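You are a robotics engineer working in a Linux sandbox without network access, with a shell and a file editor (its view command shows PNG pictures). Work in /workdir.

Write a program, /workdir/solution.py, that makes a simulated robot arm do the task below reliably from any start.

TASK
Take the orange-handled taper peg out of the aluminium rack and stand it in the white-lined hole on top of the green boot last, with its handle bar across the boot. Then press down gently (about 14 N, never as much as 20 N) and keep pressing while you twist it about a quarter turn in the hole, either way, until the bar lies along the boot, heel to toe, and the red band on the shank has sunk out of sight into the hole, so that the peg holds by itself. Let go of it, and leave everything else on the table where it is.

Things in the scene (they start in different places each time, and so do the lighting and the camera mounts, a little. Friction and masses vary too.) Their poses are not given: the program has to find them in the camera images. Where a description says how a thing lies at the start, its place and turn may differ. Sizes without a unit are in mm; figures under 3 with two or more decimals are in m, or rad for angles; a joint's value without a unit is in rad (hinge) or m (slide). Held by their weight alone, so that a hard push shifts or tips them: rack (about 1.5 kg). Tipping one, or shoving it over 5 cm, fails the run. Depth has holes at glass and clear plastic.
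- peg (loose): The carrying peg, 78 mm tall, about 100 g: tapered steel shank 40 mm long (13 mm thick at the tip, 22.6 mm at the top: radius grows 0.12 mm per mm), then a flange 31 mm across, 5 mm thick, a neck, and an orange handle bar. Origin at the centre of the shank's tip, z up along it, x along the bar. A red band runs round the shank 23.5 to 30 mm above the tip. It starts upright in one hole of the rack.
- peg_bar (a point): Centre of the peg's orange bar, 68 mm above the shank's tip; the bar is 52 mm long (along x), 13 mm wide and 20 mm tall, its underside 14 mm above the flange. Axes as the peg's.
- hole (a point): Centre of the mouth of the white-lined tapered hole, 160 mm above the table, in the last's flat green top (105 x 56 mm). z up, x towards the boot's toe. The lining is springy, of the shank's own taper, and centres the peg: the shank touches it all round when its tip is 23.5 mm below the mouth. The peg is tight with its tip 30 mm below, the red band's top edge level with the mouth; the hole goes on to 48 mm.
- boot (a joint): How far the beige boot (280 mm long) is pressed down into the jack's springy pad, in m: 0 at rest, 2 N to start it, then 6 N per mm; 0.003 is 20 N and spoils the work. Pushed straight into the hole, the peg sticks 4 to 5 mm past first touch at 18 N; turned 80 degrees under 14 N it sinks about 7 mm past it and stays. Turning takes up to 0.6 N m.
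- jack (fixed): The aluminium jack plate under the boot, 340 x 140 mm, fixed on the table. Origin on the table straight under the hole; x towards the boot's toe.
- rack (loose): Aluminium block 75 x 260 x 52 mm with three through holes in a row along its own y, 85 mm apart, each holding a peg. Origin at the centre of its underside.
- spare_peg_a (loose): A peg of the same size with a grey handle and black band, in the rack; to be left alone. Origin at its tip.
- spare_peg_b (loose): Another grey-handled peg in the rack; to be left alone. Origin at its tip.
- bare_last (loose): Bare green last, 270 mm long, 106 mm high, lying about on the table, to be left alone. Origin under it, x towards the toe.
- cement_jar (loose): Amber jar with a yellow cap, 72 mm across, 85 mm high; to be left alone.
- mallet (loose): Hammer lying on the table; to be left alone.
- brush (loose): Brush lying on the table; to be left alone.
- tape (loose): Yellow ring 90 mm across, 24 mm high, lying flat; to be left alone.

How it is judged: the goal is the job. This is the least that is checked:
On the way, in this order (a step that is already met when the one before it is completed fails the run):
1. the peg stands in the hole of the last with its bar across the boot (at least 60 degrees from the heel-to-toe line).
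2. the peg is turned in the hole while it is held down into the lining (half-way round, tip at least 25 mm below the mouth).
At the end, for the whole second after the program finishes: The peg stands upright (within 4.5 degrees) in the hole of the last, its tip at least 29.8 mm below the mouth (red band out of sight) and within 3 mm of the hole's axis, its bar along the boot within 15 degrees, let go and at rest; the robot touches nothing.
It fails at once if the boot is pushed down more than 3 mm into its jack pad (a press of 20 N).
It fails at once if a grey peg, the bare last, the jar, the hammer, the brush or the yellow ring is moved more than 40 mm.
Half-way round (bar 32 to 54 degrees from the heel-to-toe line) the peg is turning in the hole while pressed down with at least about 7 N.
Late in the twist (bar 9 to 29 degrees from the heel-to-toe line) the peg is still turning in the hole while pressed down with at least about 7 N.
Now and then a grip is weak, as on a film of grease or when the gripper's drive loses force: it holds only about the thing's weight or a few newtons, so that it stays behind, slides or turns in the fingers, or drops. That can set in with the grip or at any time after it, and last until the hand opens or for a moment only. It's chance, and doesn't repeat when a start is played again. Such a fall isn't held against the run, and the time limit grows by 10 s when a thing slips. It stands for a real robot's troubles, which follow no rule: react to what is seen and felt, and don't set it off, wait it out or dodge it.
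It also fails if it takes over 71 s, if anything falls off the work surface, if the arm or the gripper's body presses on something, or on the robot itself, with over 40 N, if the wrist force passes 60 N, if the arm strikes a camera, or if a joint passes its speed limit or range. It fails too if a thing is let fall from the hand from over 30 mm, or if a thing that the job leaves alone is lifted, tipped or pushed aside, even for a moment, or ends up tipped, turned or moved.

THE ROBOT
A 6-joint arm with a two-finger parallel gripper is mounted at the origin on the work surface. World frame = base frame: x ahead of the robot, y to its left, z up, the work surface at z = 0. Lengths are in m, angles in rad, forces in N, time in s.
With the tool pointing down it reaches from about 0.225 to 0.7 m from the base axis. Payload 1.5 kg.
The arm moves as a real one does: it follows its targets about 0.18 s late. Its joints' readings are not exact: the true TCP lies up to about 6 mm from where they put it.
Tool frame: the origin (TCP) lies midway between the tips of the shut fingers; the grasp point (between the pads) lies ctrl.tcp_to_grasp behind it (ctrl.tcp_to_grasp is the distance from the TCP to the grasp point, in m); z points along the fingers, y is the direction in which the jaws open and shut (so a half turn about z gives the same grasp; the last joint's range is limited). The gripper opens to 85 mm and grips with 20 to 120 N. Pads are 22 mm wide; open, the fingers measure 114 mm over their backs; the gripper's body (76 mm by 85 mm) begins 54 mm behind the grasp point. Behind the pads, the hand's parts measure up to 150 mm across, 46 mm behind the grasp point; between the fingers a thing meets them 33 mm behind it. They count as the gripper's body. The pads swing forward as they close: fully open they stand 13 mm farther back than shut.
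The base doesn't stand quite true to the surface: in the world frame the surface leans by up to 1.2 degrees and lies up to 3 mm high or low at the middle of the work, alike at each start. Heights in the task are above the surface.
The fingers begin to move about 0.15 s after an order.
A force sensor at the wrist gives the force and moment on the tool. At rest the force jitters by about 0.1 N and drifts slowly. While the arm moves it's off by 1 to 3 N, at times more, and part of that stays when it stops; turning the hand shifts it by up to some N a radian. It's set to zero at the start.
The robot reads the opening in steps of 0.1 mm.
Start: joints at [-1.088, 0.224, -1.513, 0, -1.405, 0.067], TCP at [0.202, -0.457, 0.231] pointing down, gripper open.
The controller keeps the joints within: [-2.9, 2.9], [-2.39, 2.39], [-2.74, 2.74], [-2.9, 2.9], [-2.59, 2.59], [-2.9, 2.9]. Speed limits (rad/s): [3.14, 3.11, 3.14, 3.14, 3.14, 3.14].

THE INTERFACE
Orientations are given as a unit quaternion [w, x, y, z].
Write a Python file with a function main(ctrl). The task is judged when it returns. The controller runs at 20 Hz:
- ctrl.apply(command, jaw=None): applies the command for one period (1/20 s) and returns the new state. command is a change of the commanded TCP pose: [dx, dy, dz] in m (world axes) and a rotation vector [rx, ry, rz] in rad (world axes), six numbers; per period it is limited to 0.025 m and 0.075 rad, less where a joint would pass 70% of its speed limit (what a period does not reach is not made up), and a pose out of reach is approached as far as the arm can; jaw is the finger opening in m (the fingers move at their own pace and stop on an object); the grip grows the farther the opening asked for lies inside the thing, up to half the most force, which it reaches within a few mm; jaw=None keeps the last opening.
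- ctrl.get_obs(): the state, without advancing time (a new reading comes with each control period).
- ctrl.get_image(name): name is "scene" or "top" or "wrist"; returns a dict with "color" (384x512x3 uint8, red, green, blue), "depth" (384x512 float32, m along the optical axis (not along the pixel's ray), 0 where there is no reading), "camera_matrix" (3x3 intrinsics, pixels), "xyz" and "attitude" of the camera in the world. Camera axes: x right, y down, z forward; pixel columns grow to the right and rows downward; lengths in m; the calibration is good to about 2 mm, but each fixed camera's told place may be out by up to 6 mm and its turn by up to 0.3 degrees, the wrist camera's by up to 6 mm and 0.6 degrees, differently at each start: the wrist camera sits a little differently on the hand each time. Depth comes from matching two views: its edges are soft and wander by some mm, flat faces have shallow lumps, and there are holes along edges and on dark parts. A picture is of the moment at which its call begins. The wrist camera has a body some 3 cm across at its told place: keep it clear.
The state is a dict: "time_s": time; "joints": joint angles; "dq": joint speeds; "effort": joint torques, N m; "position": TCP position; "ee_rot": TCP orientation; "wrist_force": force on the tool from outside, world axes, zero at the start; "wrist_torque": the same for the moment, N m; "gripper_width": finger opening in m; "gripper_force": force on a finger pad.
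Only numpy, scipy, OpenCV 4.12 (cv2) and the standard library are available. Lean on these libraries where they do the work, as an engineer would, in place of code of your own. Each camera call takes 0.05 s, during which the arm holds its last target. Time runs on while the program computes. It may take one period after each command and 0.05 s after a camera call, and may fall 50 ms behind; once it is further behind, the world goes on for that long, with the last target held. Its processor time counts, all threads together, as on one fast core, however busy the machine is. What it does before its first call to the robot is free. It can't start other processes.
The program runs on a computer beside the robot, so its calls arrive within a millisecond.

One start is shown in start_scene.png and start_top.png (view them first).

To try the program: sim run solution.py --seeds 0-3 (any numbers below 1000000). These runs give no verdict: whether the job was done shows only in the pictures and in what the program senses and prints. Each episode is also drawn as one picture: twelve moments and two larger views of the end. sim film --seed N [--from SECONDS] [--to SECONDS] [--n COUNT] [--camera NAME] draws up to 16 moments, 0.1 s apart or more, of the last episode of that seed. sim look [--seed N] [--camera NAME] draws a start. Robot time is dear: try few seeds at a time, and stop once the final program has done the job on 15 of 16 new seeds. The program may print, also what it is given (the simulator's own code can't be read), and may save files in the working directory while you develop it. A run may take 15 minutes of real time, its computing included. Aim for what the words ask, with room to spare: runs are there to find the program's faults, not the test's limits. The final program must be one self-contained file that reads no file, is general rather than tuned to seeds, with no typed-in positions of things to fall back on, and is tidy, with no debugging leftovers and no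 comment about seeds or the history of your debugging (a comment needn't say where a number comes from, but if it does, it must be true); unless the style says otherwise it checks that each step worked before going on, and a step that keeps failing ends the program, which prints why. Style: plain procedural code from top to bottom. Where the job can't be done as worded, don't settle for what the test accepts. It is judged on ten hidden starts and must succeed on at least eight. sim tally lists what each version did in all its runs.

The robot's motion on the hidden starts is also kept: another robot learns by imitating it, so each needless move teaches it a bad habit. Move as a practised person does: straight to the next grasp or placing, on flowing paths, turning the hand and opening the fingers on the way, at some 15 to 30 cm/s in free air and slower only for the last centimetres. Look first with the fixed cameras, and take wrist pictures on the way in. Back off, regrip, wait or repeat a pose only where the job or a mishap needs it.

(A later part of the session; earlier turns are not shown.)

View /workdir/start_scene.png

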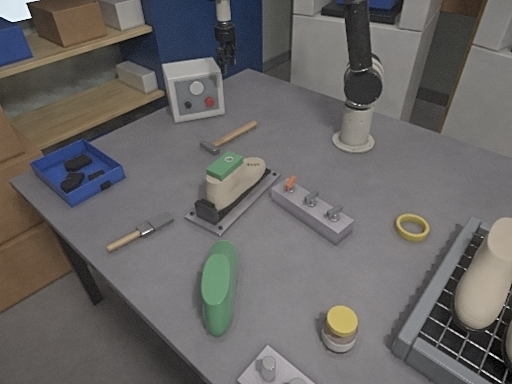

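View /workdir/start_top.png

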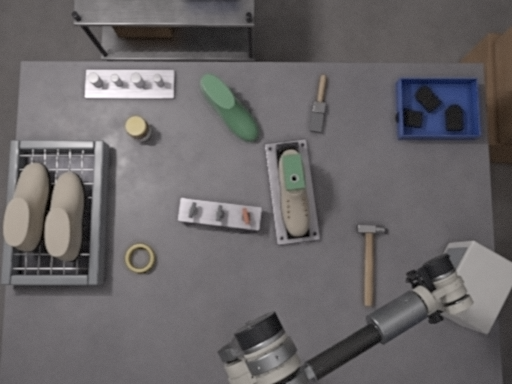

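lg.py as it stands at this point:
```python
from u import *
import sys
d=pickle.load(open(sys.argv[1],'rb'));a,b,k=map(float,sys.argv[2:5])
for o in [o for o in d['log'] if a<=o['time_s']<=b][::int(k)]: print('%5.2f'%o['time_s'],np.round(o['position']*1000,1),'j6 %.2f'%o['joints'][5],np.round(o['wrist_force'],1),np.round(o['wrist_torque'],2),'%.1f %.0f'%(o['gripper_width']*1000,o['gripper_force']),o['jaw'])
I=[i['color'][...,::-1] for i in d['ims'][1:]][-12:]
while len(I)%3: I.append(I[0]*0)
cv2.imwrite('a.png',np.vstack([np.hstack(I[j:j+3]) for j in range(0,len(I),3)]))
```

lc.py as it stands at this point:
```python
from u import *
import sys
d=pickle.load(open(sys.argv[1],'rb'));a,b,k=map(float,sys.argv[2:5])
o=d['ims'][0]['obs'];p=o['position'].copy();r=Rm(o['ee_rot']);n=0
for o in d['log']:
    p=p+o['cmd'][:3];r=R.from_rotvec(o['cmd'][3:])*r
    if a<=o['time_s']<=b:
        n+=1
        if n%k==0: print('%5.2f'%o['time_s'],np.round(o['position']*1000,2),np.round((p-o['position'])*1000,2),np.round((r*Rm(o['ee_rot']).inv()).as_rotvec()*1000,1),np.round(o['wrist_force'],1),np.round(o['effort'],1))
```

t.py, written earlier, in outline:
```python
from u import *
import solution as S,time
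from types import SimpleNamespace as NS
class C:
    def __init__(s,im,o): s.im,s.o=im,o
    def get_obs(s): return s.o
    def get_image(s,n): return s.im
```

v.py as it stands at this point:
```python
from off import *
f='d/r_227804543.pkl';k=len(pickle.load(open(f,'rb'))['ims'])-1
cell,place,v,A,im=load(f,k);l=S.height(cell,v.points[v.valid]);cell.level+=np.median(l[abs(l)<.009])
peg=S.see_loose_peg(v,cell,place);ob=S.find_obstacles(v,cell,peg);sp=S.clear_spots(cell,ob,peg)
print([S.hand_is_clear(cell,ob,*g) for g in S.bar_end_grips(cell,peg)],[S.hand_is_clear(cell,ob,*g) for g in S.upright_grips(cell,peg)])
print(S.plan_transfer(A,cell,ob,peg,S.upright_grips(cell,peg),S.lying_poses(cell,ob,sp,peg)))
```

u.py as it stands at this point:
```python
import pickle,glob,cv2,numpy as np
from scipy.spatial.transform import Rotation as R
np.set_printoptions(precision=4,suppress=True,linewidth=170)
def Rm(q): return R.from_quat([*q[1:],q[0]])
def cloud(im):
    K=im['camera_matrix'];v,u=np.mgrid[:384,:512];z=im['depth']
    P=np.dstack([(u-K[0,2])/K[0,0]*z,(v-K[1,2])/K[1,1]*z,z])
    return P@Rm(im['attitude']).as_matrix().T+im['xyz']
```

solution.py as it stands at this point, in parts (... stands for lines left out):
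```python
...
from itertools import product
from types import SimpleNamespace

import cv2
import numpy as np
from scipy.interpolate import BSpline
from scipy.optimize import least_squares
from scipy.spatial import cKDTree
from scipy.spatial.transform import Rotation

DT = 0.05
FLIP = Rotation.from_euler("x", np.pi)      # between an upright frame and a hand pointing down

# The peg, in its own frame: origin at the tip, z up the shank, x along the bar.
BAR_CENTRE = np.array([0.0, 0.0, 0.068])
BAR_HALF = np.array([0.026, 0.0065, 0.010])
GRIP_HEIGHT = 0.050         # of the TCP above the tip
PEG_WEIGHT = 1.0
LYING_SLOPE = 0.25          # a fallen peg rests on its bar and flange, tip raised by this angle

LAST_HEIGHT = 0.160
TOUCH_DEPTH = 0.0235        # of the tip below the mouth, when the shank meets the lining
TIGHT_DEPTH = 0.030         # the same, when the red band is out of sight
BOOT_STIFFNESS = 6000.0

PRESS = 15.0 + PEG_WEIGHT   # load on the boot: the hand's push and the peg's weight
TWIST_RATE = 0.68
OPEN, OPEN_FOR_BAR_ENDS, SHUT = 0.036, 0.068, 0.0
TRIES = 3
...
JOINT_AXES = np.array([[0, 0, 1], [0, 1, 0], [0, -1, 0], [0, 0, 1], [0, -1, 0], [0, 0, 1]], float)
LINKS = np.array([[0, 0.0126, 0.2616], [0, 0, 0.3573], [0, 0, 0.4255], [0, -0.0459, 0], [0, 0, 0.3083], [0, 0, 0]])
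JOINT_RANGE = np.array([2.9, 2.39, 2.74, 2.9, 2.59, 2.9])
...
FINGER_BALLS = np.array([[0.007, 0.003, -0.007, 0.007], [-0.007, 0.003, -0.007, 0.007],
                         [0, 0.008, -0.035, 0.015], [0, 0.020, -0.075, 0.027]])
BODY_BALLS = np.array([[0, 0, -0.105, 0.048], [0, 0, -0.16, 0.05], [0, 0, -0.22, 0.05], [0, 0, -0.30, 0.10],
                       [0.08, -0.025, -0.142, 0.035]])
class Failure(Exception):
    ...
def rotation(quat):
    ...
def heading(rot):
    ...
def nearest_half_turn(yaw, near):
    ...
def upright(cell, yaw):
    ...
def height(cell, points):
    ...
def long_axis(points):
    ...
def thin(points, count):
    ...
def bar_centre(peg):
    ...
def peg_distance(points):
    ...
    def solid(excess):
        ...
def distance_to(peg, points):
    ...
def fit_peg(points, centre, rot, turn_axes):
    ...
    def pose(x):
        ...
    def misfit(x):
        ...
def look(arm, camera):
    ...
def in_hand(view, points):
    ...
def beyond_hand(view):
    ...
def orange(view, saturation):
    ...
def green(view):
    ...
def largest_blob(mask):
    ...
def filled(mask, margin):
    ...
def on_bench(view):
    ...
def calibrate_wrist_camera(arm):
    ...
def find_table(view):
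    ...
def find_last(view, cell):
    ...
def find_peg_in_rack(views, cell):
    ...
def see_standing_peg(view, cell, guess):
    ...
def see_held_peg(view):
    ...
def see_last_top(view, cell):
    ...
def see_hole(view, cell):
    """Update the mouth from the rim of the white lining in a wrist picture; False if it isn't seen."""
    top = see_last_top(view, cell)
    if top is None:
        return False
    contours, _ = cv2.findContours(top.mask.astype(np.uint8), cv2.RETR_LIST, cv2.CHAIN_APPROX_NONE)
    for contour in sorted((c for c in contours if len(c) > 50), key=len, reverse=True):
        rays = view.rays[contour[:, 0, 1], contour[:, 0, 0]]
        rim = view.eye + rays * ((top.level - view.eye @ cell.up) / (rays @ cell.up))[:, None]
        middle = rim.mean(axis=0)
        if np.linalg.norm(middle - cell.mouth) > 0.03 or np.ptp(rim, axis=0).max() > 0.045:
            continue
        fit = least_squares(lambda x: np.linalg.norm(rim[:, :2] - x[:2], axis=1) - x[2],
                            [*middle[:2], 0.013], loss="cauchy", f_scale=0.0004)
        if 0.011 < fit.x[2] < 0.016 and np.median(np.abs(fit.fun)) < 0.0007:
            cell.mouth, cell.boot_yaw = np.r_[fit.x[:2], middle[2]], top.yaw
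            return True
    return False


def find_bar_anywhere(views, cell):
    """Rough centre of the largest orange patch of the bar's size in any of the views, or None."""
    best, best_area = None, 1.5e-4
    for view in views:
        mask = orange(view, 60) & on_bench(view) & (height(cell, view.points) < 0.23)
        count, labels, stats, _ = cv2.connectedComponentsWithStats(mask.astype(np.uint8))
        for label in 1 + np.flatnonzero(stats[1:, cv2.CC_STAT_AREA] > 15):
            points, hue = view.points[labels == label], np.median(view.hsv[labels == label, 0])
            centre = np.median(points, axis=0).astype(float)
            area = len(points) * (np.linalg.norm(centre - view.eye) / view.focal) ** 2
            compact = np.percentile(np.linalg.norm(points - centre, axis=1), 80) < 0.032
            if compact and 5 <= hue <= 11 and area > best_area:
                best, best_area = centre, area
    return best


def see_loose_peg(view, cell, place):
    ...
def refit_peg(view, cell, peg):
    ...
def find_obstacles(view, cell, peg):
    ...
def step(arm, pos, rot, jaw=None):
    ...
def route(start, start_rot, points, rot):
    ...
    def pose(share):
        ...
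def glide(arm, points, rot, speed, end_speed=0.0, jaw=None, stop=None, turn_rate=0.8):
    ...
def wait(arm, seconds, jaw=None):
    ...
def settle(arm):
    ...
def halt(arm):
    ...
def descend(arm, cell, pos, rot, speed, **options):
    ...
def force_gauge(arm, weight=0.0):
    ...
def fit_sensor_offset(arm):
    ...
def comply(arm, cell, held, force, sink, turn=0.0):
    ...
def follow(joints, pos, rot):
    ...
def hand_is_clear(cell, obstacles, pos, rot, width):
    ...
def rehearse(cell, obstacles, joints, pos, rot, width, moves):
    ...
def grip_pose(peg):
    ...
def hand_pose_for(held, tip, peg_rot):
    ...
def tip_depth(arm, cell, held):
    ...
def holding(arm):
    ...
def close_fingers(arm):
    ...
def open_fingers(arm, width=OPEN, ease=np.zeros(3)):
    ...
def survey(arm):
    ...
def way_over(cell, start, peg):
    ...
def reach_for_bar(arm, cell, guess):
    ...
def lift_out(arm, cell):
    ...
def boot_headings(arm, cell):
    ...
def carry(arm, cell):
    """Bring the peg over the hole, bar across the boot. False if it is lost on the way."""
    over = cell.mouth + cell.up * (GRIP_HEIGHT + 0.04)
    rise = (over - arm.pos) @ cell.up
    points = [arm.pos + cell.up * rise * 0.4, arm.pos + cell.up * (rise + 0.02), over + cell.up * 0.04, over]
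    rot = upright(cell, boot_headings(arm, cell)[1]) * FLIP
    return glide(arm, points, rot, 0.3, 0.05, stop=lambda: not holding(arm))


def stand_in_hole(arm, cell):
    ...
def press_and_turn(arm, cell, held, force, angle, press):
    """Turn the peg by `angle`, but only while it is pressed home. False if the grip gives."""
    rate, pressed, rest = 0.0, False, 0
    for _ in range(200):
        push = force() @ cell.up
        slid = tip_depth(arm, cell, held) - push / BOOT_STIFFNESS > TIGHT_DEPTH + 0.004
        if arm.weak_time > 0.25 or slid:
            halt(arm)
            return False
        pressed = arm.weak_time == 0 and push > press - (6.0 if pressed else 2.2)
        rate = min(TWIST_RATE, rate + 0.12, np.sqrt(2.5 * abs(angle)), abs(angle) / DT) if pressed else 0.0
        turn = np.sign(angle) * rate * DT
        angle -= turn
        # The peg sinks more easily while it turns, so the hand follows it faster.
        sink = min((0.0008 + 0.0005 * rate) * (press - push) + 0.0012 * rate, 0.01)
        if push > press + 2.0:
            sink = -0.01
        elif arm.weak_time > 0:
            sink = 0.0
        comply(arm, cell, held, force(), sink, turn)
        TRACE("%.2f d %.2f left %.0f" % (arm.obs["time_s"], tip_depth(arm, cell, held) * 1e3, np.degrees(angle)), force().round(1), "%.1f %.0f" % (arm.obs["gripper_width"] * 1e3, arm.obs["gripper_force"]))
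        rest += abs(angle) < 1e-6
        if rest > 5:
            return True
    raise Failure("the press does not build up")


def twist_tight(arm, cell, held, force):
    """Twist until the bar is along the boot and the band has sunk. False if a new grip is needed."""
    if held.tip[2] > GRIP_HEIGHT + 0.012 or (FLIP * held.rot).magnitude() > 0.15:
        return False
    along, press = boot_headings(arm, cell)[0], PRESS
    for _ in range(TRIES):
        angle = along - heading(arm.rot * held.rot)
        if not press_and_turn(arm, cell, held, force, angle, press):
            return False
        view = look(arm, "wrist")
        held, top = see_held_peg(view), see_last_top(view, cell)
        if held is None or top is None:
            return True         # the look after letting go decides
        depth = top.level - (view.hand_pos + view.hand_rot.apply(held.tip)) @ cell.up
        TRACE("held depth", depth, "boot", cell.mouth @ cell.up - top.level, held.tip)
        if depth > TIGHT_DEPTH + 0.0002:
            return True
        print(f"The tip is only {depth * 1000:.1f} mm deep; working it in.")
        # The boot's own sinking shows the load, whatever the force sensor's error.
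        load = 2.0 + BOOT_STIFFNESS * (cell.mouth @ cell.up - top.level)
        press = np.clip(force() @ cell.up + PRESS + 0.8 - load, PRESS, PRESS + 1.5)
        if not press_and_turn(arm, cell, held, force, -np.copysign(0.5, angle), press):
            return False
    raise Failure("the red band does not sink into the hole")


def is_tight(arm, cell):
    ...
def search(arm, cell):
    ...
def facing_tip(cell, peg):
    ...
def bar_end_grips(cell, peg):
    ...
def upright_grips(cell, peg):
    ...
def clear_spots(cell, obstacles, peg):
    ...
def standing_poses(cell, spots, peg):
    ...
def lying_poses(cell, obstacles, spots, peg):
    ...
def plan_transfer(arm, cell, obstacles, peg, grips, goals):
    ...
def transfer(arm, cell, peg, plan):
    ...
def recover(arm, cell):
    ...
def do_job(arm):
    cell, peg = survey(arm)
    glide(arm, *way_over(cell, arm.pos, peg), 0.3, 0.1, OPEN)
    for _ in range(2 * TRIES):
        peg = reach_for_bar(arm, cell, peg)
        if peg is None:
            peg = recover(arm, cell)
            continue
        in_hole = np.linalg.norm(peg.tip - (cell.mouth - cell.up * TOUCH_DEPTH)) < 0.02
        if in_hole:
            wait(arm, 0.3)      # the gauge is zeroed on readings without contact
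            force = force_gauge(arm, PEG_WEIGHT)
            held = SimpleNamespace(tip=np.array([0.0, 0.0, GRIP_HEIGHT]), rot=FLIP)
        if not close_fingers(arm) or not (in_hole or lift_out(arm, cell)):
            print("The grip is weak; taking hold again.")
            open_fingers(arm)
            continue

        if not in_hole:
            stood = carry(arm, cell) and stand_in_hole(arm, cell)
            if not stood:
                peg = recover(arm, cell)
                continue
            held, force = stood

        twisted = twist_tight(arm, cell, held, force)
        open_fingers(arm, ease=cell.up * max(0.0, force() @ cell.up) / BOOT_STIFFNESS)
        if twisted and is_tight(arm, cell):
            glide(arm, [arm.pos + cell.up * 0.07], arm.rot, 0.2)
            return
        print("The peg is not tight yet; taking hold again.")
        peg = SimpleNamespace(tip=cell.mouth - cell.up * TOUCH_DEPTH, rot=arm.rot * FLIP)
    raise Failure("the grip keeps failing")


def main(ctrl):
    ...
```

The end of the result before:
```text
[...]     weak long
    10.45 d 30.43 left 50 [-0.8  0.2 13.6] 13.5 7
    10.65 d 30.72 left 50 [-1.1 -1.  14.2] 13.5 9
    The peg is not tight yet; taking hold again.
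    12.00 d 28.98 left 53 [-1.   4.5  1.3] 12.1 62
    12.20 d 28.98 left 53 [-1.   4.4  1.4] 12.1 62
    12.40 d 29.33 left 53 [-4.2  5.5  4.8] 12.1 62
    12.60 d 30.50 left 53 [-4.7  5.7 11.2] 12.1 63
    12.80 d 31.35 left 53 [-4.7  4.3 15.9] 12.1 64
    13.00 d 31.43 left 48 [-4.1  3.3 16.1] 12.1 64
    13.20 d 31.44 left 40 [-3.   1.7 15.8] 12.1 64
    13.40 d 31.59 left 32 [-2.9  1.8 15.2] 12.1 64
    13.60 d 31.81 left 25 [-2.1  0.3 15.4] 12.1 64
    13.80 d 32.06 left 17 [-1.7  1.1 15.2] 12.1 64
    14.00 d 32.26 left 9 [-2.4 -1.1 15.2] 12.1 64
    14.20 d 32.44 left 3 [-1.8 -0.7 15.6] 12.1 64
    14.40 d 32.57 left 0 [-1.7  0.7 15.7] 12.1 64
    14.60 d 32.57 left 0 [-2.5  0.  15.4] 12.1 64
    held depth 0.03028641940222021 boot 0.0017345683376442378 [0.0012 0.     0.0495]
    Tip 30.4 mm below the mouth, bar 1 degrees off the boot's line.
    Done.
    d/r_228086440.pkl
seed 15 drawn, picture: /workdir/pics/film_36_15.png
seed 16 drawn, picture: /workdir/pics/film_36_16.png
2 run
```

```bash
cd /workdir; python3 lg.py d/r_228065732.pkl 5 9 4; python3 lc.py d/r_228034904.pkl 10 12.4 2;  cat > v.py <<'E'
from t import *
I=pickle.load(open('d/r_228065732.pkl','rb'))['ims'];a=arm(I[0],I[0]['obs']);S.calibrate_wrist_camera(a);print(a.camera_shift)
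L=lambda i:S.look(arm(I[i],I[i]['obs'],a.camera_shift),I[i]['name'])
top=L(1);cell=S.find_table(top);S.find_last(top,cell);print(cell)
for i in range(4,len(I)):
    v=L(i);t=S.see_last_top(v,cell);print(S.see_held_peg(v),t and t.level,S.see_hole(v,cell))
E
python3 v.py
```

View /workdir/a.png

```text
 5.00 [561.1 111.2 186.3] j6 -0.17 [-2.5 -0.  -0.2] [ 0.11 -0.08  0.06] 12.1 60 None
 5.20 [558.4  72.7 229.2] j6 -0.34 [-2.6 -0.6 -0.6] [ 0.08 -0.08  0.05] 12.1 60 None
 5.40 [554.   18.5 253.4] j6 -0.57 [-2.3 -1.6  0.5] [ 0.08 -0.08  0.08] 12.1 60 None
 5.60 [549.3 -39.8 266.9] j6 -0.82 [-2.6 -2.7 -2.8] [ 0.07 -0.07  0.08] 12.1 60 None
 5.80 [544.4 -99.4 277.6] j6 -1.06 [-3.4 -2.  -0.4] [ 0.08 -0.09  0.09] 12.1 60 None
 6.00 [ 539.9 -155.6  279.5] j6 -1.26 [-4.  -1.5 -1.2] [ 0.03 -0.08  0.1 ] 12.1 60 None
 6.20 [ 534.3 -196.1  272.2] j6 -1.37 [-3.6 -2.6  0. ] [ 0.02 -0.04  0.09] 12.1 60 None
 6.45 [ 536.1 -215.9  259.3] j6 -1.42 [-2.9 -2.8 -1.1] [ 0.03 -0.08  0.1 ] 12.1 60 None
 6.65 [ 535.2 -216.   262.1] j6 -1.42 [-3.5 -2.4 -1. ] [ 0.08 -0.06  0.11] 12.1 60 None
 6.90 [ 535.6 -216.4  267.9] j6 -1.42 [-3.  -2.4 -0.8] [ 0.07 -0.07  0.1 ] 12.1 60 None
 7.10 [ 535.4 -216.4  276.4] j6 -1.42 [-2.7 -2.3 -0.8] [ 0.05 -0.06  0.1 ] 12.1 60 None
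 7.35 [ 535.5 -216.5  282.9] j6 -1.42 [-2.9 -2.5 -1.2] [ 0.07 -0.06  0.12] 12.1 60 None
 7.55 [ 535.3 -216.4  291.7] j6 -1.42 [-3.3 -2.3 -0.1] [ 0.08 -0.06  0.09] 12.1 60 None
10.05 [ 671.22 -228.67  189.48] [-0.54  0.84 -4.03] [ 1.3  3.6 -1. ] [-0.9  2.7 12.9] [  5.1 -36.6   1.3  -1.8   2.3   0.5]
10.15 [ 671.21 -228.66  189.37] [-0.57  0.9  -4.12] [ 1.6  3.7 -7. ] [-0.8  2.5 13.3] [  5.1 -36.2   1.1  -1.8   2.2   0.5]
10.25 [ 671.21 -228.64  189.27] [-0.61  0.94 -4.23] [  2.1   3.7 -33. ] [-0.8  2.5 13.6] [  5.2 -36.    1.1  -1.8   2.2   0.4]
10.35 [ 671.19 -228.63  189.12] [-0.64  0.99 -4.34] [  2.8   3.6 -68.9] [-0.7  2.1 13.2] [  5.2 -35.8   1.1  -1.7   2.    0.5]
10.45 [ 671.17 -228.61  189.  ] [-0.66  1.01 -4.54] [  3.3   3.6 -98.8] [-0.7  2.1 12.6] [  5.3 -34.4   1.3  -1.7   2.2   0.7]
10.55 [ 671.16 -228.61  188.98] [-0.69  1.04 -4.91] [   3.7    4.  -111.7] [-0.3  2.2 12.4] [  5.3 -32.6   1.7  -1.7   2.    0.7]
10.65 [ 671.15 -228.6   188.95] [-0.71  1.08 -5.33] [   4.1    4.5 -116.4] [-0.8  2.3 11.3] [  5.3 -30.6   2.1  -1.6   1.9   0.6]
10.75 [ 671.14 -228.6   188.93] [-0.74  1.13 -5.87] [   4.6    5.  -118. ] [-0.3  2.1 10. ] [  5.1 -28.4   2.2  -1.4   1.9   0.7]
10.85 [ 671.13 -228.58  188.91] [-0.76  1.17 -6.54] [   5.     5.6 -118.6] [-0.3  2.5  9.6] [  5.2 -26.3   1.8  -1.4   2.    0.7]
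10.95 [ 671.08 -228.56  188.8 ] [-0.74  1.23 -7.15] [   5.4    5.9 -118.9] [ 0.4  2.5 10.1] [  4.9 -24.6   2.3  -1.3   2.2   0.6]
11.05 [ 671.03 -228.54  188.49] [-0.71  1.29 -7.5 ] [   5.9    6.3 -119. ] [ 0.2  2.7 11. ] [  4.9 -22.7   2.   -1.1   2.1   0.7]
11.15 [ 671.03 -228.57  188.29] [-0.73  1.38 -7.86] [   6.5    6.8 -119. ] [-0.5  1.6 11.2] [  4.8 -20.9   1.9  -1.    2.1   0.7]
11.25 [ 671.04 -228.53  188.11] [-0.76  1.39 -8.26] [   7.1    7.2 -119.2] [ 0.1  2.2 11.2] [  4.5 -19.3   2.   -1.    2.2   0.8]
11.35 [ 671.04 -228.53  187.98] [-0.78  1.46 -8.64] [   7.8    7.6 -119.3] [ 0.   2.3 11.6] [  4.4 -17.5   1.8  -0.7   2.1   0.7]
11.45 [ 671.08 -228.53  187.84] [-0.84  1.54 -8.99] [   8.4    8.1 -119.4] [-0.5  2.7 11.6] [  4.  -15.9   1.8  -0.4   2.2   0.7]
11.55 [ 671.05 -228.51  187.7 ] [-0.85  1.64 -9.35] [   9.1    8.3 -119.6] [-0.7  2.9 11.7] [  4.  -14.7   1.7  -0.2   2.1   0.7]
11.65 [ 670.96 -228.48  187.51] [-0.8   1.75 -9.62] [   9.7    8.3 -119.8] [ 0.4  3.3 12.2] [  3.9 -13.9   1.5  -0.    2.3   0.7]
11.75 [ 671.02 -228.59  187.17] [-0.87  1.95 -9.5 ] [ 10.    9.1 -85.7] [-1.4  0.9 11.4] [  3.7 -13.2   1.8   0.1   2.1   0.6]
11.85 [ 670.94 -228.56  187.02] [-0.81  1.96 -9.49] [  9.7   9.6 -35.6] [ 0.3  1.3 11.5] [  3.7 -13.3   1.4   0.2   2.3   0.6]
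11.95 [ 670.99 -228.56  186.85] [-0.87  1.99 -9.59] [  9.6  10.1 -14.3] [-0.6  1.8 12.7] [  3.8 -13.4   1.3   0.3   2.2   0.5]
12.05 [ 671.   -228.57  186.67] [-0.91  2.06 -9.62] [  9.7  10.2 -12.4] [-0.7  1.8 13.6] [  3.8 -13.9   0.9   0.4   2.2   0.7]
12.15 [ 671.02 -228.58  186.47] [-0.97  2.12 -9.59] [ 10.1  10.  -35.8] [-0.9  1.8 14.7] [  3.8 -14.1   0.6   0.3   2.2   0.6]
12.25 [ 671.03 -228.57  186.32] [-1.01  2.18 -9.56] [ 10.9   9.6 -70.6] [-0.8  2.2 15.2] [  3.7 -14.2   0.5   0.5   2.3   0.7]
12.35 [ 671.04 -228.56  186.23] [-1.06  2.25 -9.54] [  11.8    9.3 -100.2] [-0.8  2.4 15.4] [  3.5 -14.    0.2   0.7   2.1   0.7]
[-0.0002  0.0067  0.0069]
namespace(up=array([-0.0092,  0.0044,  0.9999]), level=np.float64(-0.0030834241951355167), mouth=array([ 0.5364, -0.2167,  0.1628]), boot_yaw=np.float64(2.6685037454850726))
namespace(tip=array([0.0002, 0.    , 0.051 ]), rot=Rotation.from_matrix(array([[ 1.    ,  0.    ,  0.0042],
                            [ 0.    , -1.    , -0.    ],
                            [ 0.0042,  0.    , -1.    ]])), share=np.float64(0.9833024118738405)) 0.15865463850555866 False
namespace(tip=array([0.0004, 0.    , 0.051 ]), rot=Rotation.from_matrix(array([[ 1.    ,  0.    ,  0.0028],
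                            [ 0.    , -1.    , -0.    ],
                            [ 0.0028,  0.    , -1.    ]])), share=np.float64(0.9851024208566108)) 0.15867971977007453 False
namespace(tip=array([0.0004, 0.    , 0.051 ]), rot=Rotation.from_matrix(array([[ 1.   ,  0.   ,  0.001],
                            [ 0.   , -1.   , -0.   ],
                            [ 0.001,  0.   , -1.   ]])), share=np.float64(0.9738805970149254)) 0.15866705206137396 False
```

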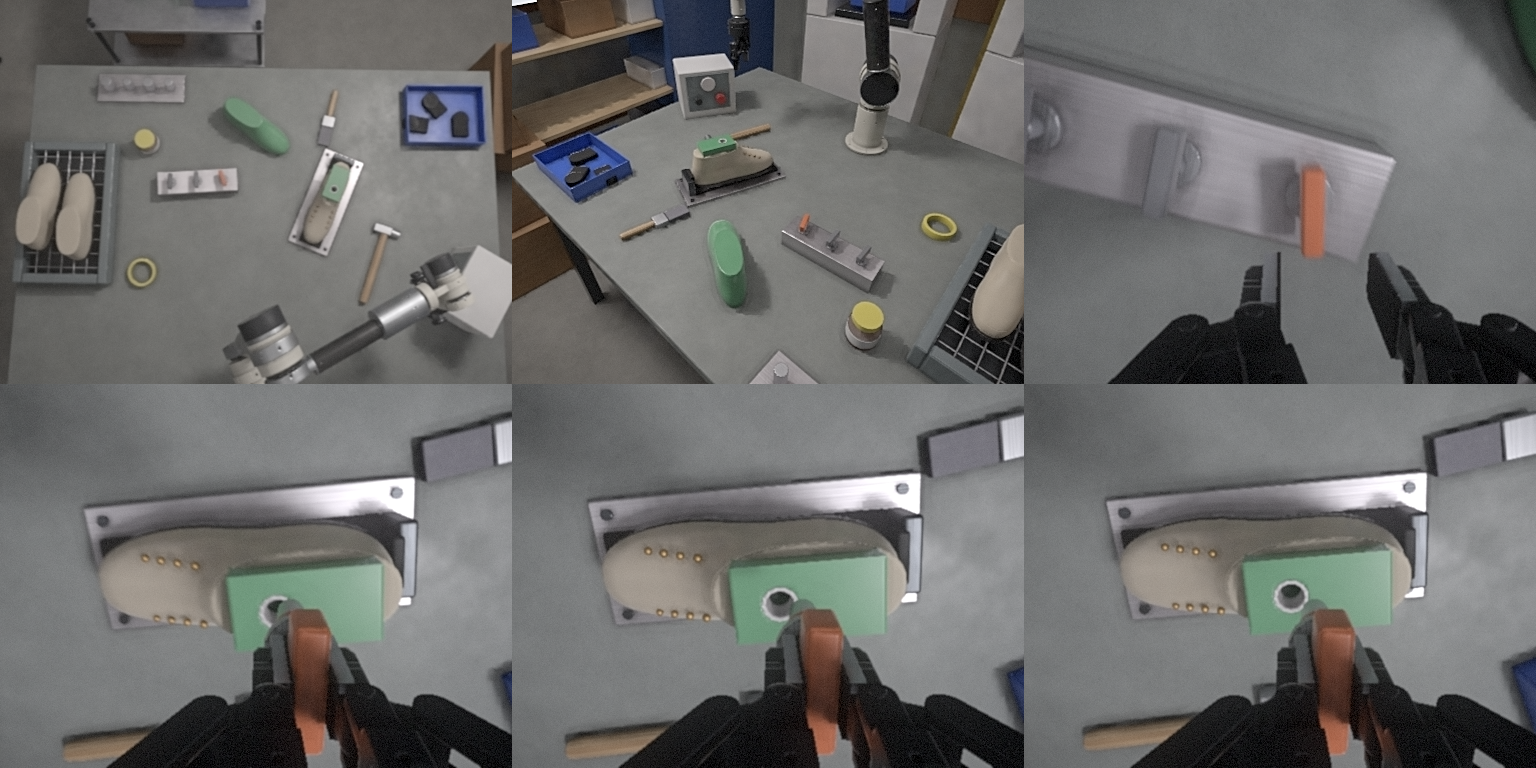

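```bash
cd /workdir; python3 lc.py d/r_228034904.pkl 5 9.2 4;python3 lc.py d/r_228034904.pkl 15.9 17.5 1; cat > v.py <<'E'
from u import *
for f in sorted(glob.glob('d/r_*.pkl')):
    L=pickle.load(open(f,'rb'))['log'];print(f,max(o['joints'][2] for o in L).round(2),np.hypot(*L[-1]['position'][:2]).round(3),np.abs([o['dq'] for o in L]).max(0).round(1))
E
python3 v.py
```

```text
 5.15 [527.28 208.66 171.15] [  8.78 -25.97  45.25] [ 3.  -3.2 39.8] [ 1.1  0.9 -1. ] [-11.3 -36.2  20.6  -0.9  -2.   -0.6]
 5.35 [538.84 174.21 215.79] [ 13.22 -42.38  27.59] [ 2.3 -0.8 62.3] [ 1.1  0.4 -0.7] [-10.1 -32.1  20.2  -0.7  -1.9  -0.7]
 5.55 [554.78 123.33 242.39] [ 14.76 -46.71  16.55] [ 2.6  0.1 78.5] [ 1.6  0.1 -1.4] [ -8.5 -18.4  21.9  -0.2  -1.8  -0.6]
 5.75 [572.29  67.97 261.95] [ 15.14 -47.68   7.24] [ 1.9  6.7 86.2] [ 0.9  1.  -0.5] [-8.2 -4.1 22.3  0.3 -1.7 -0.7]
 5.95 [589.96  11.33 271.93] [ 15.53 -47.83   4.18] [ 3.7  5.7 85.5] [-0.6  1.1 -1.6] [-8.  -4.9 23.4  0.8 -1.9 -0.5]
 6.15 [607.93 -45.35 278.86] [ 15.73 -48.2    1.15] [ 4.   5.1 76.7] [ 0.5  0.9 -2. ] [-7.7 -4.2 24.2  0.7 -1.9 -0.6]
 6.35 [ 626.11 -102.34  282.75] [ 15.66 -47.94  -2.64] [ 4.6  4.4 59.3] [-0.9  1.  -0.9] [-7.5 -3.4 25.4  0.7 -1.9 -0.5]
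 6.55 [ 643.76 -157.51  282.44] [ 12.51 -38.07  -7.31] [ 5.3  3.9 32.2] [ 1.2  0.8 -0.7] [-5.6 -8.8 23.1  0.8 -1.9 -0.4]
 6.75 [ 657.27 -200.54  276.2 ] [  7.76 -22.17 -12.29] [ 5.8  3.  12.1] [ 1.   1.2 -1.1] [ -4.2 -18.4  18.7   0.8  -1.8  -0.6]
 7.00 [ 663.91 -225.18  259.63] [ 2.68 -1.55 -7.03] [ 1.5 -3.5  3.5] [ 0.3  0.6 -1.6] [ -3.6 -27.8  20.    0.8   0.2  -0.4]
 7.20 [ 667.77 -227.11  255.58] [  1.79  -0.93 -14.52] [-1.5  6.9  8.4] [ 0.9  0.5 -0.5] [ -5.2 -15.7   3.1   0.5   1.6  -0.5]
 7.40 [ 669.96 -227.74  240.8 ] [  0.37  -0.67 -11.71] [-7.7  4.1 11.4] [ 0.9  0.5 -1. ] [ -2.4 -23.6   4.8  -1.5   1.8  -0.4]
 7.60 [ 669.95 -229.35  224.87] [ 0.52  0.85 -5.62] [-6.  -2.7  5.9] [ 0.3  0.9 -1.4] [  1.7 -45.5   6.1  -2.    1.7  -0.5]
 7.80 [ 669.73 -230.14  216.37] [ 0.8   1.6  -2.11] [-3.5 -3.8  3. ] [ 0.4  0.7 -1.2] [  5.2 -47.5   6.5  -2.    1.7  -0.4]
 8.00 [ 670.2  -230.15  213.65] [ 0.38  1.57 -4.39] [-1.6 -0.   2.1] [ 1.1  1.1 -1. ] [  6.2 -46.4   6.   -2.1   1.7  -0.5]
 8.20 [ 670.62 -229.06  208.88] [ 0.03  0.44 -4.62] [-1.5  0.3  0.2] [ 1.   1.2 -1.1] [  5.9 -47.    6.   -2.1   1.7  -0.3]
 8.40 [ 670.77 -228.83  204.01] [-0.07  0.17 -4.75] [-1.5  0.4 -0.3] [ 0.5  0.7 -0.8] [  6.  -46.7   6.   -2.2   1.6  -0.3]
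 8.60 [ 670.83 -228.83  199.05] [-0.08  0.14 -4.04] [-1.4  0.5 -0.5] [ 0.7  0.7 -1. ] [  6.1 -46.8   6.1  -2.2   1.7  -0.1]
 8.80 [ 670.98 -228.85  195.54] [-0.21  0.13 -2.53] [-1.4  0.9 -0.7] [ 1.4  1.4 -0.4] [  6.  -46.4   6.   -2.4   1.6   0.1]
 9.00 [ 671.1  -228.81  193.7 ] [-0.27  0.14 -2.68] [-1.3  1.3 -0.8] [1.5 2.8 1. ] [  5.8 -45.2   5.2  -2.6   1.5   0.2]
 9.20 [ 671.17 -228.71  192.19] [-0.28  0.14 -3.14] [-0.6  1.5 -1.3] [0.9 2.5 4.7] [  4.8 -42.4   4.   -2.3   1.8   0.5]
15.90 [ 670.92 -228.25  184.14] [-2.2   1.2  -7.91] [ 14.6   9.5 -22.1] [ 0.8 -1.1 15.7] [ -2.2 -23.3  -0.7   2.1   1.2   0.6]
15.95 [ 670.93 -228.26  184.12] [-2.2   1.2  -7.88] [ 14.6   9.6 -15.6] [ 1.6 -1.7 15.8] [ -2.1 -23.5  -1.    2.1   1.3   0.6]
16.00 [ 670.96 -228.26  184.12] [-2.2   1.19 -7.85] [ 14.6   9.8 -11.7] [ 0.7 -1.5 15.9] [ -2.1 -23.7  -1.    2.    1.1   0.6]
16.05 [ 670.98 -228.28  184.12] [-2.22  1.19 -7.83] [14.6  9.9 -9.3] [ 0.9 -1.8 16. ] [ -2.3 -23.3  -1.    2.1   1.2   0.6]
16.15 [ 670.98 -228.29  184.12] [-2.23  1.21 -6.44] [14.6  9.9 -7.1] [ 1.3 -2.  15.9] [ -2.2 -23.1  -0.6   2.1   1.2   0.6]
16.20 [ 670.98 -228.29  184.12] [-2.25  1.23 -5.05] [14.6  9.9 -6.6] [ 1.4 -2.  15.8] [ -2.1 -23.2   1.4   2.    0.9   0.6]
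16.25 [ 670.98 -228.29  184.12] [-2.25  1.23 -5.05] [14.6  9.9 -6.4] [ 1.3 -2.1 15.9] [ -2.3 -23.2   4.5   2.    0.4   0.6]
16.30 [ 671.   -227.74  183.77] [-2.27  0.68 -4.7 ] [12.8  9.8 -5.5] [2.7 1.9 0.5] [ -2.2 -23.4   6.7   1.2  -0.4   0.4]
16.35 [ 671.06 -227.36  183.54] [-2.33  0.29 -4.48] [11.6  9.9 -5.5] [0.7 0.2 2. ] [ -2.2 -23.5   7.9   0.8  -0.8   0.4]
16.40 [ 671.2  -226.92  183.51] [-2.47 -0.14 -4.45] [10.4 10.3 -5.6] [1.  1.2 0.9] [ -3.2 -20.7   8.9   0.6  -1.3   0.5]
16.50 [ 670.82 -226.24  183.11] [-2.11 -0.81 -2.29] [ 7.8  8.9 -4.9] [ 0.3 -0.5  0.1] [ -6.2 -16.6  11.2   0.8  -1.7   0.4]
16.55 [ 670.22 -225.71  182.26] [-1.56 -1.31  2.05] [ 5.9  6.1 -4.8] [ 0.7  0.5 -0. ] [ -7.1 -18.4  14.6   0.8  -1.9   0.4]
16.60 [ 669.23 -225.53  181.29] [-0.62 -1.45  8.27] [ 3.9  2.4 -4.2] [ 0.5  0.6 -0.3] [ -6.2 -19.6  22.4   0.8  -2.    0.5]
16.65 [ 668.05 -225.57  181.26] [ 0.48 -1.35 15.3 ] [ 2.  -1.8 -3.4] [ 0.7  0.6 -1.2] [ -5.7 -21.3  26.6   0.8  -2.    0.5]
16.70 [ 667.54 -225.83  183.65] [ 0.89 -1.02 21.66] [ 1.  -3.7 -2.5] [ 0.8  0.1 -1.2] [ -5.4 -21.7  27.1   0.7  -2.    0.3]
16.75 [ 667.6  -226.2   188.55] [ 0.72 -0.57 26.11] [ 0.7 -3.4 -1.8] [ 0.3 -0.  -0.5] [ -5.5 -20.4  26.6   0.7  -2.2   0.5]
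16.80 [ 667.88 -226.56  195.44] [ 0.34 -0.15 27.52] [ 0.9 -2.2 -1.2] [ 0.   0.3 -0.5] [ -5.4 -18.8  24.9   0.7  -2.1   0.4]
16.85 [ 668.15 -226.8   203.4 ] [-0.01  0.15 26.78] [ 1.2 -0.9 -0.9] [ 0.1 -0.2  0.3] [ -5.4 -17.2  23.5   0.7  -2.2   0.5]
16.90 [ 668.34 -226.89  211.65] [-0.27  0.29 24.68] [ 1.5  0.2 -0.8] [ 0.5 -0.7  0.8] [ -5.6 -16.4  22.2   0.8  -2.    0.4]
16.95 [ 668.47 -226.92  219.62] [-0.46  0.36 21.76] [ 1.8  1.1 -0.7] [ 0.4 -0.   0.6] [ -5.6 -16.4  21.    0.8  -1.8   0.4]
17.00 [ 668.54 -226.94  226.9 ] [-0.57  0.41 18.39] [ 2.   1.7 -0.5] [ 0.2 -0.   0.2] [ -5.5 -16.8  19.9   0.6  -1.8   0.3]
17.05 [ 668.55 -226.94  233.27] [-0.61  0.43 14.77] [ 2.1  2.1 -0.4] [-0.  -0.   0.2] [ -5.4 -17.6  19.    0.8  -1.9   0.4]
17.10 [ 668.52 -226.93  238.61] [-0.6   0.43 10.45] [ 2.1  2.3 -0.4] [0.2 0.2 0.6] [ -5.4 -18.7  17.9   0.7  -1.8   0.4]
d/r_226732211.pkl -1.47 0.499 [0.9 0.6 0.6 0.  0.6 0.5]
d/r_226736880.pkl -1.33 0.538 [0.8 0.5 0.5 0.  0.6 0.7]
d/r_226920595.pkl -0.95 0.55 [0.7 0.6 0.6 0.  0.5 0.7]
d/r_226922577.pkl -1.46 0.512 [0.9 0.6 0.6 0.  0.5 0.7]
d/r_226922672.pkl -1.24 0.453 [0.7 0.6 0.5 0.  0.5 0.7]
d/r_226925355.pkl -1.06 0.448 [0.7 0.6 0.7 0.  0.5 0.7]
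d/r_226994686.pkl -1.21 0.562 [0.8 0.5 0.5 1.  0.6 1.1]
d/r_227102168.pkl -1.51 0.423 [0.9 0.5 0.5 0.  0.5 0.6]
d/r_227105440.pkl -1.34 0.423 [0.9 0.6 0.6 0.  0.5 0.5]
d/r_227333296.pkl -0.79 0.658 [0.9 0.6 0.8 0.  0.6 1.6]
d/r_227339744.pkl -1.27 0.524 [0.7 0.5 0.5 0.  0.6 0.7]
d/r_227348212.pkl -1.26 0.542 [0.8 0.5 0.5 0.2 0.5 1.7]
d/r_227348271.pkl -1.3 0.508 [0.9 0.7 0.6 0.  0.5 0.7]
d/r_227412987.pkl -1.3 0.512 [0.9 0.6 1.1 1.6 0.9 1.6]
d/r_227469855.pkl -1.3 0.51 [0.9 0.6 1.1 1.6 0.9 1.6]
d/r_227513846.pkl -1.47 0.498 [0.8 0.6 0.5 0.  0.5 1.3]
d/r_227518157.pkl -1.51 0.369 [0.9 0.6 0.6 0.  0.6 1.2]
d/r_227523672.pkl -1.03 0.631 [0.8 0.6 0.6 0.  0.4 1.5]
d/r_227708545.pkl -1.07 0.395 [0.8 0.6 0.6 0.2 0.5 1.5]
d/r_227710932.pkl -1.51 0.45 [0.9 0.6 0.6 0.  0.6 1.2]
d/r_227712200.pkl -1.47 0.395 [0.8 0.6 0.5 0.2 0.5 1.3]
d/r_227804543.pkl -1.27 0.44 [0.8 0.6 0.6 0.  0.4 1.5]
d/r_227901336.pkl -0.57 0.52 [0.9 0.6 0.7 0.5 0.7 1.3]
d/r_227901594.pkl -1.47 0.504 [0.8 0.7 0.5 1.  0.7 1.3]
d/r_228034904.pkl -0.47 0.706 [0.8 0.6 0.9 0.  0.6 1. ]
d/r_228065732.pkl -1.1 0.578 [0.7 0.5 0.5 0.  0.6 1.2]
d/r_228086440.pkl -1.51 0.446 [0.8 0.5 0.5 0.  0.6 0.7]
```

```bash
cd /workdir; python3 - <<'E'
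s=open('solution.py').read()
def rep(a,b):
    global s
    assert s.count(a)==1,(s.count(a),a)
    s=s.replace(a,b)
def between(a,b,new):
    global s
    i=s.index(a);j=s.index(b,i)
    s=s[:i]+new+s[j:]
between("    contours, _ = cv2.findContours(top.mask","def find_bar_anywhere",'''    inner = cv2.erode(top.mask.astype(np.uint8), cv2.getStructuringElement(cv2.MORPH_CROSS, (3, 3)))
    rays = view.rays[top.mask & (inner == 0)]
    edge = view.eye + rays * ((top.level - view.eye @ cell.up) / (rays @ cell.up))[:, None]
    edge = edge[np.linalg.norm(edge - cell.mouth, axis=1) < 0.035]

    # The peg may hide part of the rim: take the centre with most edge points at the rim's radius.
    steps = np.arange(-0.016, 0.0165, 0.001)
    centres = cell.mouth[:2] + np.array(list(product(steps, steps)))
    votes = np.abs(cdist(centres, edge[:, :2]) - LINING_RADIUS) < 0.001
    best = np.argmax(votes.sum(axis=1))
    rim = edge[np.abs(np.linalg.norm(edge[:, :2] - centres[best], axis=1) - LINING_RADIUS) < 0.0018]
    if len(rim) < 40:
        return False
    fit = least_squares(lambda x: np.linalg.norm(rim[:, :2] - x[:2], axis=1) - x[2],
                        [*centres[best], LINING_RADIUS], loss="cauchy", f_scale=0.0003)
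    x, y = (rim[np.abs(fit.fun) < 0.0006, :2] - fit.x[:2]).T
    seen_share = np.mean(np.histogram(np.arctan2(y, x), 24, (-np.pi, np.pi))[0] > 1)
    TRACE("hole", fit.x, seen_share)
    if seen_share < 0.55 or abs(fit.x[2] - LINING_RADIUS) > 0.0012:
        return False
    cell.mouth, cell.boot_yaw = np.r_[fit.x[:2], rim[:, 2].mean()], top.yaw
    return True


''')
rep("from scipy.spatial.transform","from scipy.spatial.distance import cdist\nfrom scipy.spatial.transform")
rep("TOUCH_DEPTH = 0.0235 ","LINING_RADIUS = 0.0133       # of the white ring's outer rim\nTOUCH_DEPTH = 0.0235 ")
rep('''    over = cell.mouth + cell.up * (GRIP_HEIGHT + 0.04)
''','''    rot = upright(cell, boot_headings(arm, cell)[1]) * FLIP
    over = cell.mouth + cell.up * (GRIP_HEIGHT + 0.047) - rot.apply([0.006, 0.0, 0.0])   # the hole shows past the tip
''')
rep('''over + cell.up * 0.04, over]
    rot = upright(cell, boot_headings(arm, cell)[1]) * FLIP
''','''over + cell.up * 0.035, over]
''')
rep('''        pressed = arm.weak_time == 0 and push > press - (6.0 if pressed else 2.2)
        rate = min(TWIST_RATE, rate + 0.12, np.sqrt(2.5 * abs(angle)), abs(angle) / DT) if pressed else 0.0
''','''        pressed = arm.weak_time == 0 and push > press - (5.0 if pressed else 2.2)
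        allowed = TWIST_RATE * np.interp(press - push, [1.0, 3.5], [1.0, 0.3])      # slower if the push sags
        wanted = min(rate + np.clip(allowed - rate, -0.06, 0.12), np.sqrt(2.0 * abs(angle)), abs(angle) / DT)
        rate = wanted if pressed else 0.0
''')
rep("sink = min((0.0008 + 0.0005 * rate) * (press - push) + 0.0012 * rate, 0.01)","sink = min((0.0008 + 0.001 * rate) * (press - push) + 0.0012 * rate, 0.01)")
rep('''        open_fingers(arm, ease=cell.up * max(0.0, force() @ cell.up) / BOOT_STIFFNESS)
''','''        strain = (arm.obs["position"] - arm.pos + force() / BOOT_STIFFNESS) @ cell.up
        open_fingers(arm, ease=cell.up * max(0.0, strain))
''')
rep("if depth > TIGHT_DEPTH + 0.0002:","if depth > TIGHT_DEPTH + 0.00015:")
open('solution.py','w').write(s)
E
cat > v.py <<'E'
from t import *
S.TRACE=lambda *a:print(*a,end=' ')
for f in sorted(glob.glob('d/r_*.pkl')):
  I=pickle.load(open(f,'rb'))['ims'];a=arm(I[0],I[0]['obs']);S.calibrate_wrist_camera(a)
  L=lambda i:S.look(arm(I[i],I[i]['obs'],a.camera_shift),I[i]['name'])
  top=L(1);cell=S.find_table(top);S.find_last(top,cell);m=cell.mouth.copy()
  for i in range(4,len(I)):
    o=I[i]['obs']
    if I[i]['name']=='wrist' and o['position'][2]>.235 and .008<o['gripper_width']<.015:
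        cell.mouth=m;t=time.process_time();v=L(i);h=S.see_held_peg(v);r=S.see_hole(v,cell);print(f[-8:],r,(cell.mouth-m)*1000,h and h.tip,round(time.process_time()-t,3))
E
OMP_NUM_THREADS=1 python3 v.py
```

```text
hole [ 0.4939 -0.2233  0.0131] 1.0 6880.pkl True [-2.2329 -1.6834  1.1792] [0.0008 0.     0.052 ] 0.039
hole [ 0.4955 -0.2464  0.0131] 1.0 0595.pkl True [ 7.0412  0.5831 -2.1413] [0.0012 0.     0.051 ] 0.038
hole [ 0.4167 -0.3017  0.0128] 1.0 2577.pkl True [  4.0107 -11.5401   1.8116] [0.0003 0.     0.0512] 0.037
hole [ 0.4264 -0.1666  0.013 ] 1.0 2672.pkl True [ 1.3279  6.9331 -2.2928] [0.     0.     0.0512] 0.035
hole [ 0.4202 -0.1599  0.013 ] 1.0 5355.pkl True [-4.6182 -2.2402 -6.9481] [-0.0003  0.      0.0548] 0.044
hole [ 0.494  -0.2233  0.0131] 1.0 4686.pkl True [-2.1518 -1.7432  1.1796] [0.0007 0.     0.0511] 0.035
hole [ 0.6096 -0.2554  0.013 ] 0.75 3296.pkl True [3.1999 2.366  2.5541] [-0.0002  0.      0.0509] 0.04
hole [ 0.6097 -0.2555  0.0131] 1.0 3296.pkl True [3.2834 2.2534 2.5568] [0.0001 0.     0.0509] 0.033
hole [ 0.4999 -0.1643  0.0129] 1.0 9744.pkl True [-1.941   2.0613 -0.0849] [0.0006 0.     0.0509] 0.033
hole [ 0.4698 -0.2789  0.0129] 0.5833333333333334 8212.pkl True [-2.1744 -0.2939 -3.1162] [0.0023 0.     0.0749] 0.035
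hole [ 0.4697 -0.2787  0.0128] 0.7916666666666666 8212.pkl True [-2.2635 -0.1154 -3.1578] [0.0025 0.     0.0749] 0.035
hole [ 0.4697 -0.2789  0.0129] 0.875 8212.pkl True [-2.2358 -0.2875 -3.1287] [0.0024 0.     0.0748] 0.042
hole [ 0.4531 -0.2401  0.0131] 1.0 8271.pkl True [ 4.936   5.3535 -2.2249] [0.001  0.     0.0506] 0.037
hole [ 0.4166 -0.3017  0.0128] 1.0 2987.pkl True [  3.9395 -11.5842   1.7838] [0.     0.     0.0512] 0.039
hole [ 0.4166 -0.3017  0.0128] 1.0 9855.pkl True [  3.9395 -11.5842   1.7838] [0.     0.     0.0512] 0.037
hole [ 0.4707 -0.2341  0.0129] 1.0 1336.pkl True [9.3732 1.4369 2.9213] [0.0008 0.     0.051 ] 0.041
hole [ 0.4889 -0.138   0.0131] 0.9583333333333334 1594.pkl True [ 2.1002 -0.1984  0.0739] [0.0001 0.     0.0511] 0.035
hole [ 0.6711 -0.2287  0.013 ] 0.9166666666666666 4904.pkl True [ 3.7464 -1.3463  1.4723] [0.0008 0.     0.0514] 0.034
hole [ 0.5197 -0.2289  0.0133] 0.625 5732.pkl True [-16.7056 -12.1678   1.5989] [0.0002 0.     0.051 ] 0.042
hole [ 0.5194 -0.2282  0.0133] 0.8333333333333334 5732.pkl True [-17.0531 -11.4461   1.6398] [0.0004 0.     0.051 ] 0.037
hole [ 0.5193 -0.2283  0.0133] 0.9166666666666666 5732.pkl True [-17.1341 -11.5341   1.6456] [0.0004 0.     0.051 ] 0.041
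hole [ 0.4084 -0.192   0.0129] 1.0 6440.pkl True [ 5.3948  6.366  -2.7323] [0.0004 0.     0.0507] 0.041
```

```bash
cd /workdir; cat > v.py <<'E'
from t import *
S.TRACE=lambda *a:0
seen=set()
for f in sorted(glob.glob('d/r_*.pkl')):
  I=pickle.load(open(f,'rb'))['ims'];a=arm(I[0],I[0]['obs']);S.calibrate_wrist_camera(a)
  L=lambda i:S.look(arm(I[i],I[i]['obs'],a.camera_shift),I[i]['name'])
  top=L(1);cell=S.find_table(top);S.find_last(top,cell);m=cell.mouth.copy()
  g=S.find_peg_in_rack([top],cell);p=S.see_standing_peg(L(3),cell,g);n=S.largest_blob(S.on_bench(top)&S.orange(top,55)&(abs(S.height(cell,top.points)-.085)<.02)).sum()
  for i in range(4,len(I)):
    o=I[i]['obs']
    if I[i]['name']=='wrist' and o['position'][2]>.235 and .008<o['gripper_width']<.015 and tuple(m.round(2)) not in seen:
        seen.add(tuple(m.round(2)));S.see_hole(L(i),cell);print(f[-8:],n,((cell.mouth-m)*1000).round(),((p.tip-g.tip)*1000).round(),round(S.heading(p.rot)-S.heading(g.rot),2),round(p.share,2),S.height(cell,p.tip).round(4))
E
python3 v.py
```

```text
6880.pkl 80 [-2. -2.  1.] [-4.  1.  1.] -0.03 0.97 0.0127
0595.pkl 66 [ 7.  1. -2.] [ 5.  3. -1.] 0.04 0.97 0.011
2577.pkl 82 [  4. -12.   2.] [ 6. -9. -1.] -0.02 0.97 0.011
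2672.pkl 43 [ 1.  7. -2.] [ 2.  6. -1.] -0.04 0.98 0.0113
5355.pkl 66 [-5. -2. -7.] [-5.  3. -7.] -0.0 0.96 0.0054
3296.pkl 62 [3. 2. 3.] [1. 1. 1.] 0.03 0.96 0.0133
9744.pkl 63 [-2.  2. -0.] [-1.  3. -0.] 0.03 0.98 0.012
8212.pkl 57 [-2. -0. -3.] [ 1.  4. -3.] 0.06 0.99 0.0092
8271.pkl 85 [ 5.  5. -2.] [3. 6. 1.] -0.03 0.97 0.0134
1336.pkl 82 [9. 1. 3.] [10.  2.  3.] -0.02 0.97 0.0151
1594.pkl 62 [ 2. -0.  0.] [ 0.  0. -2.] 0.03 0.98 0.0105
4904.pkl 58 [ 4. -1.  1.] [ 6. -2.  1.] 0.01 0.98 0.0127
5732.pkl 57 [-17. -12.   2.] [ 4. -4.  0.] 0.01 0.99 0.0124
6440.pkl 72 [ 5.  6. -3.] [ 3.  7. -1.] 6.23 0.98 0.0111
```

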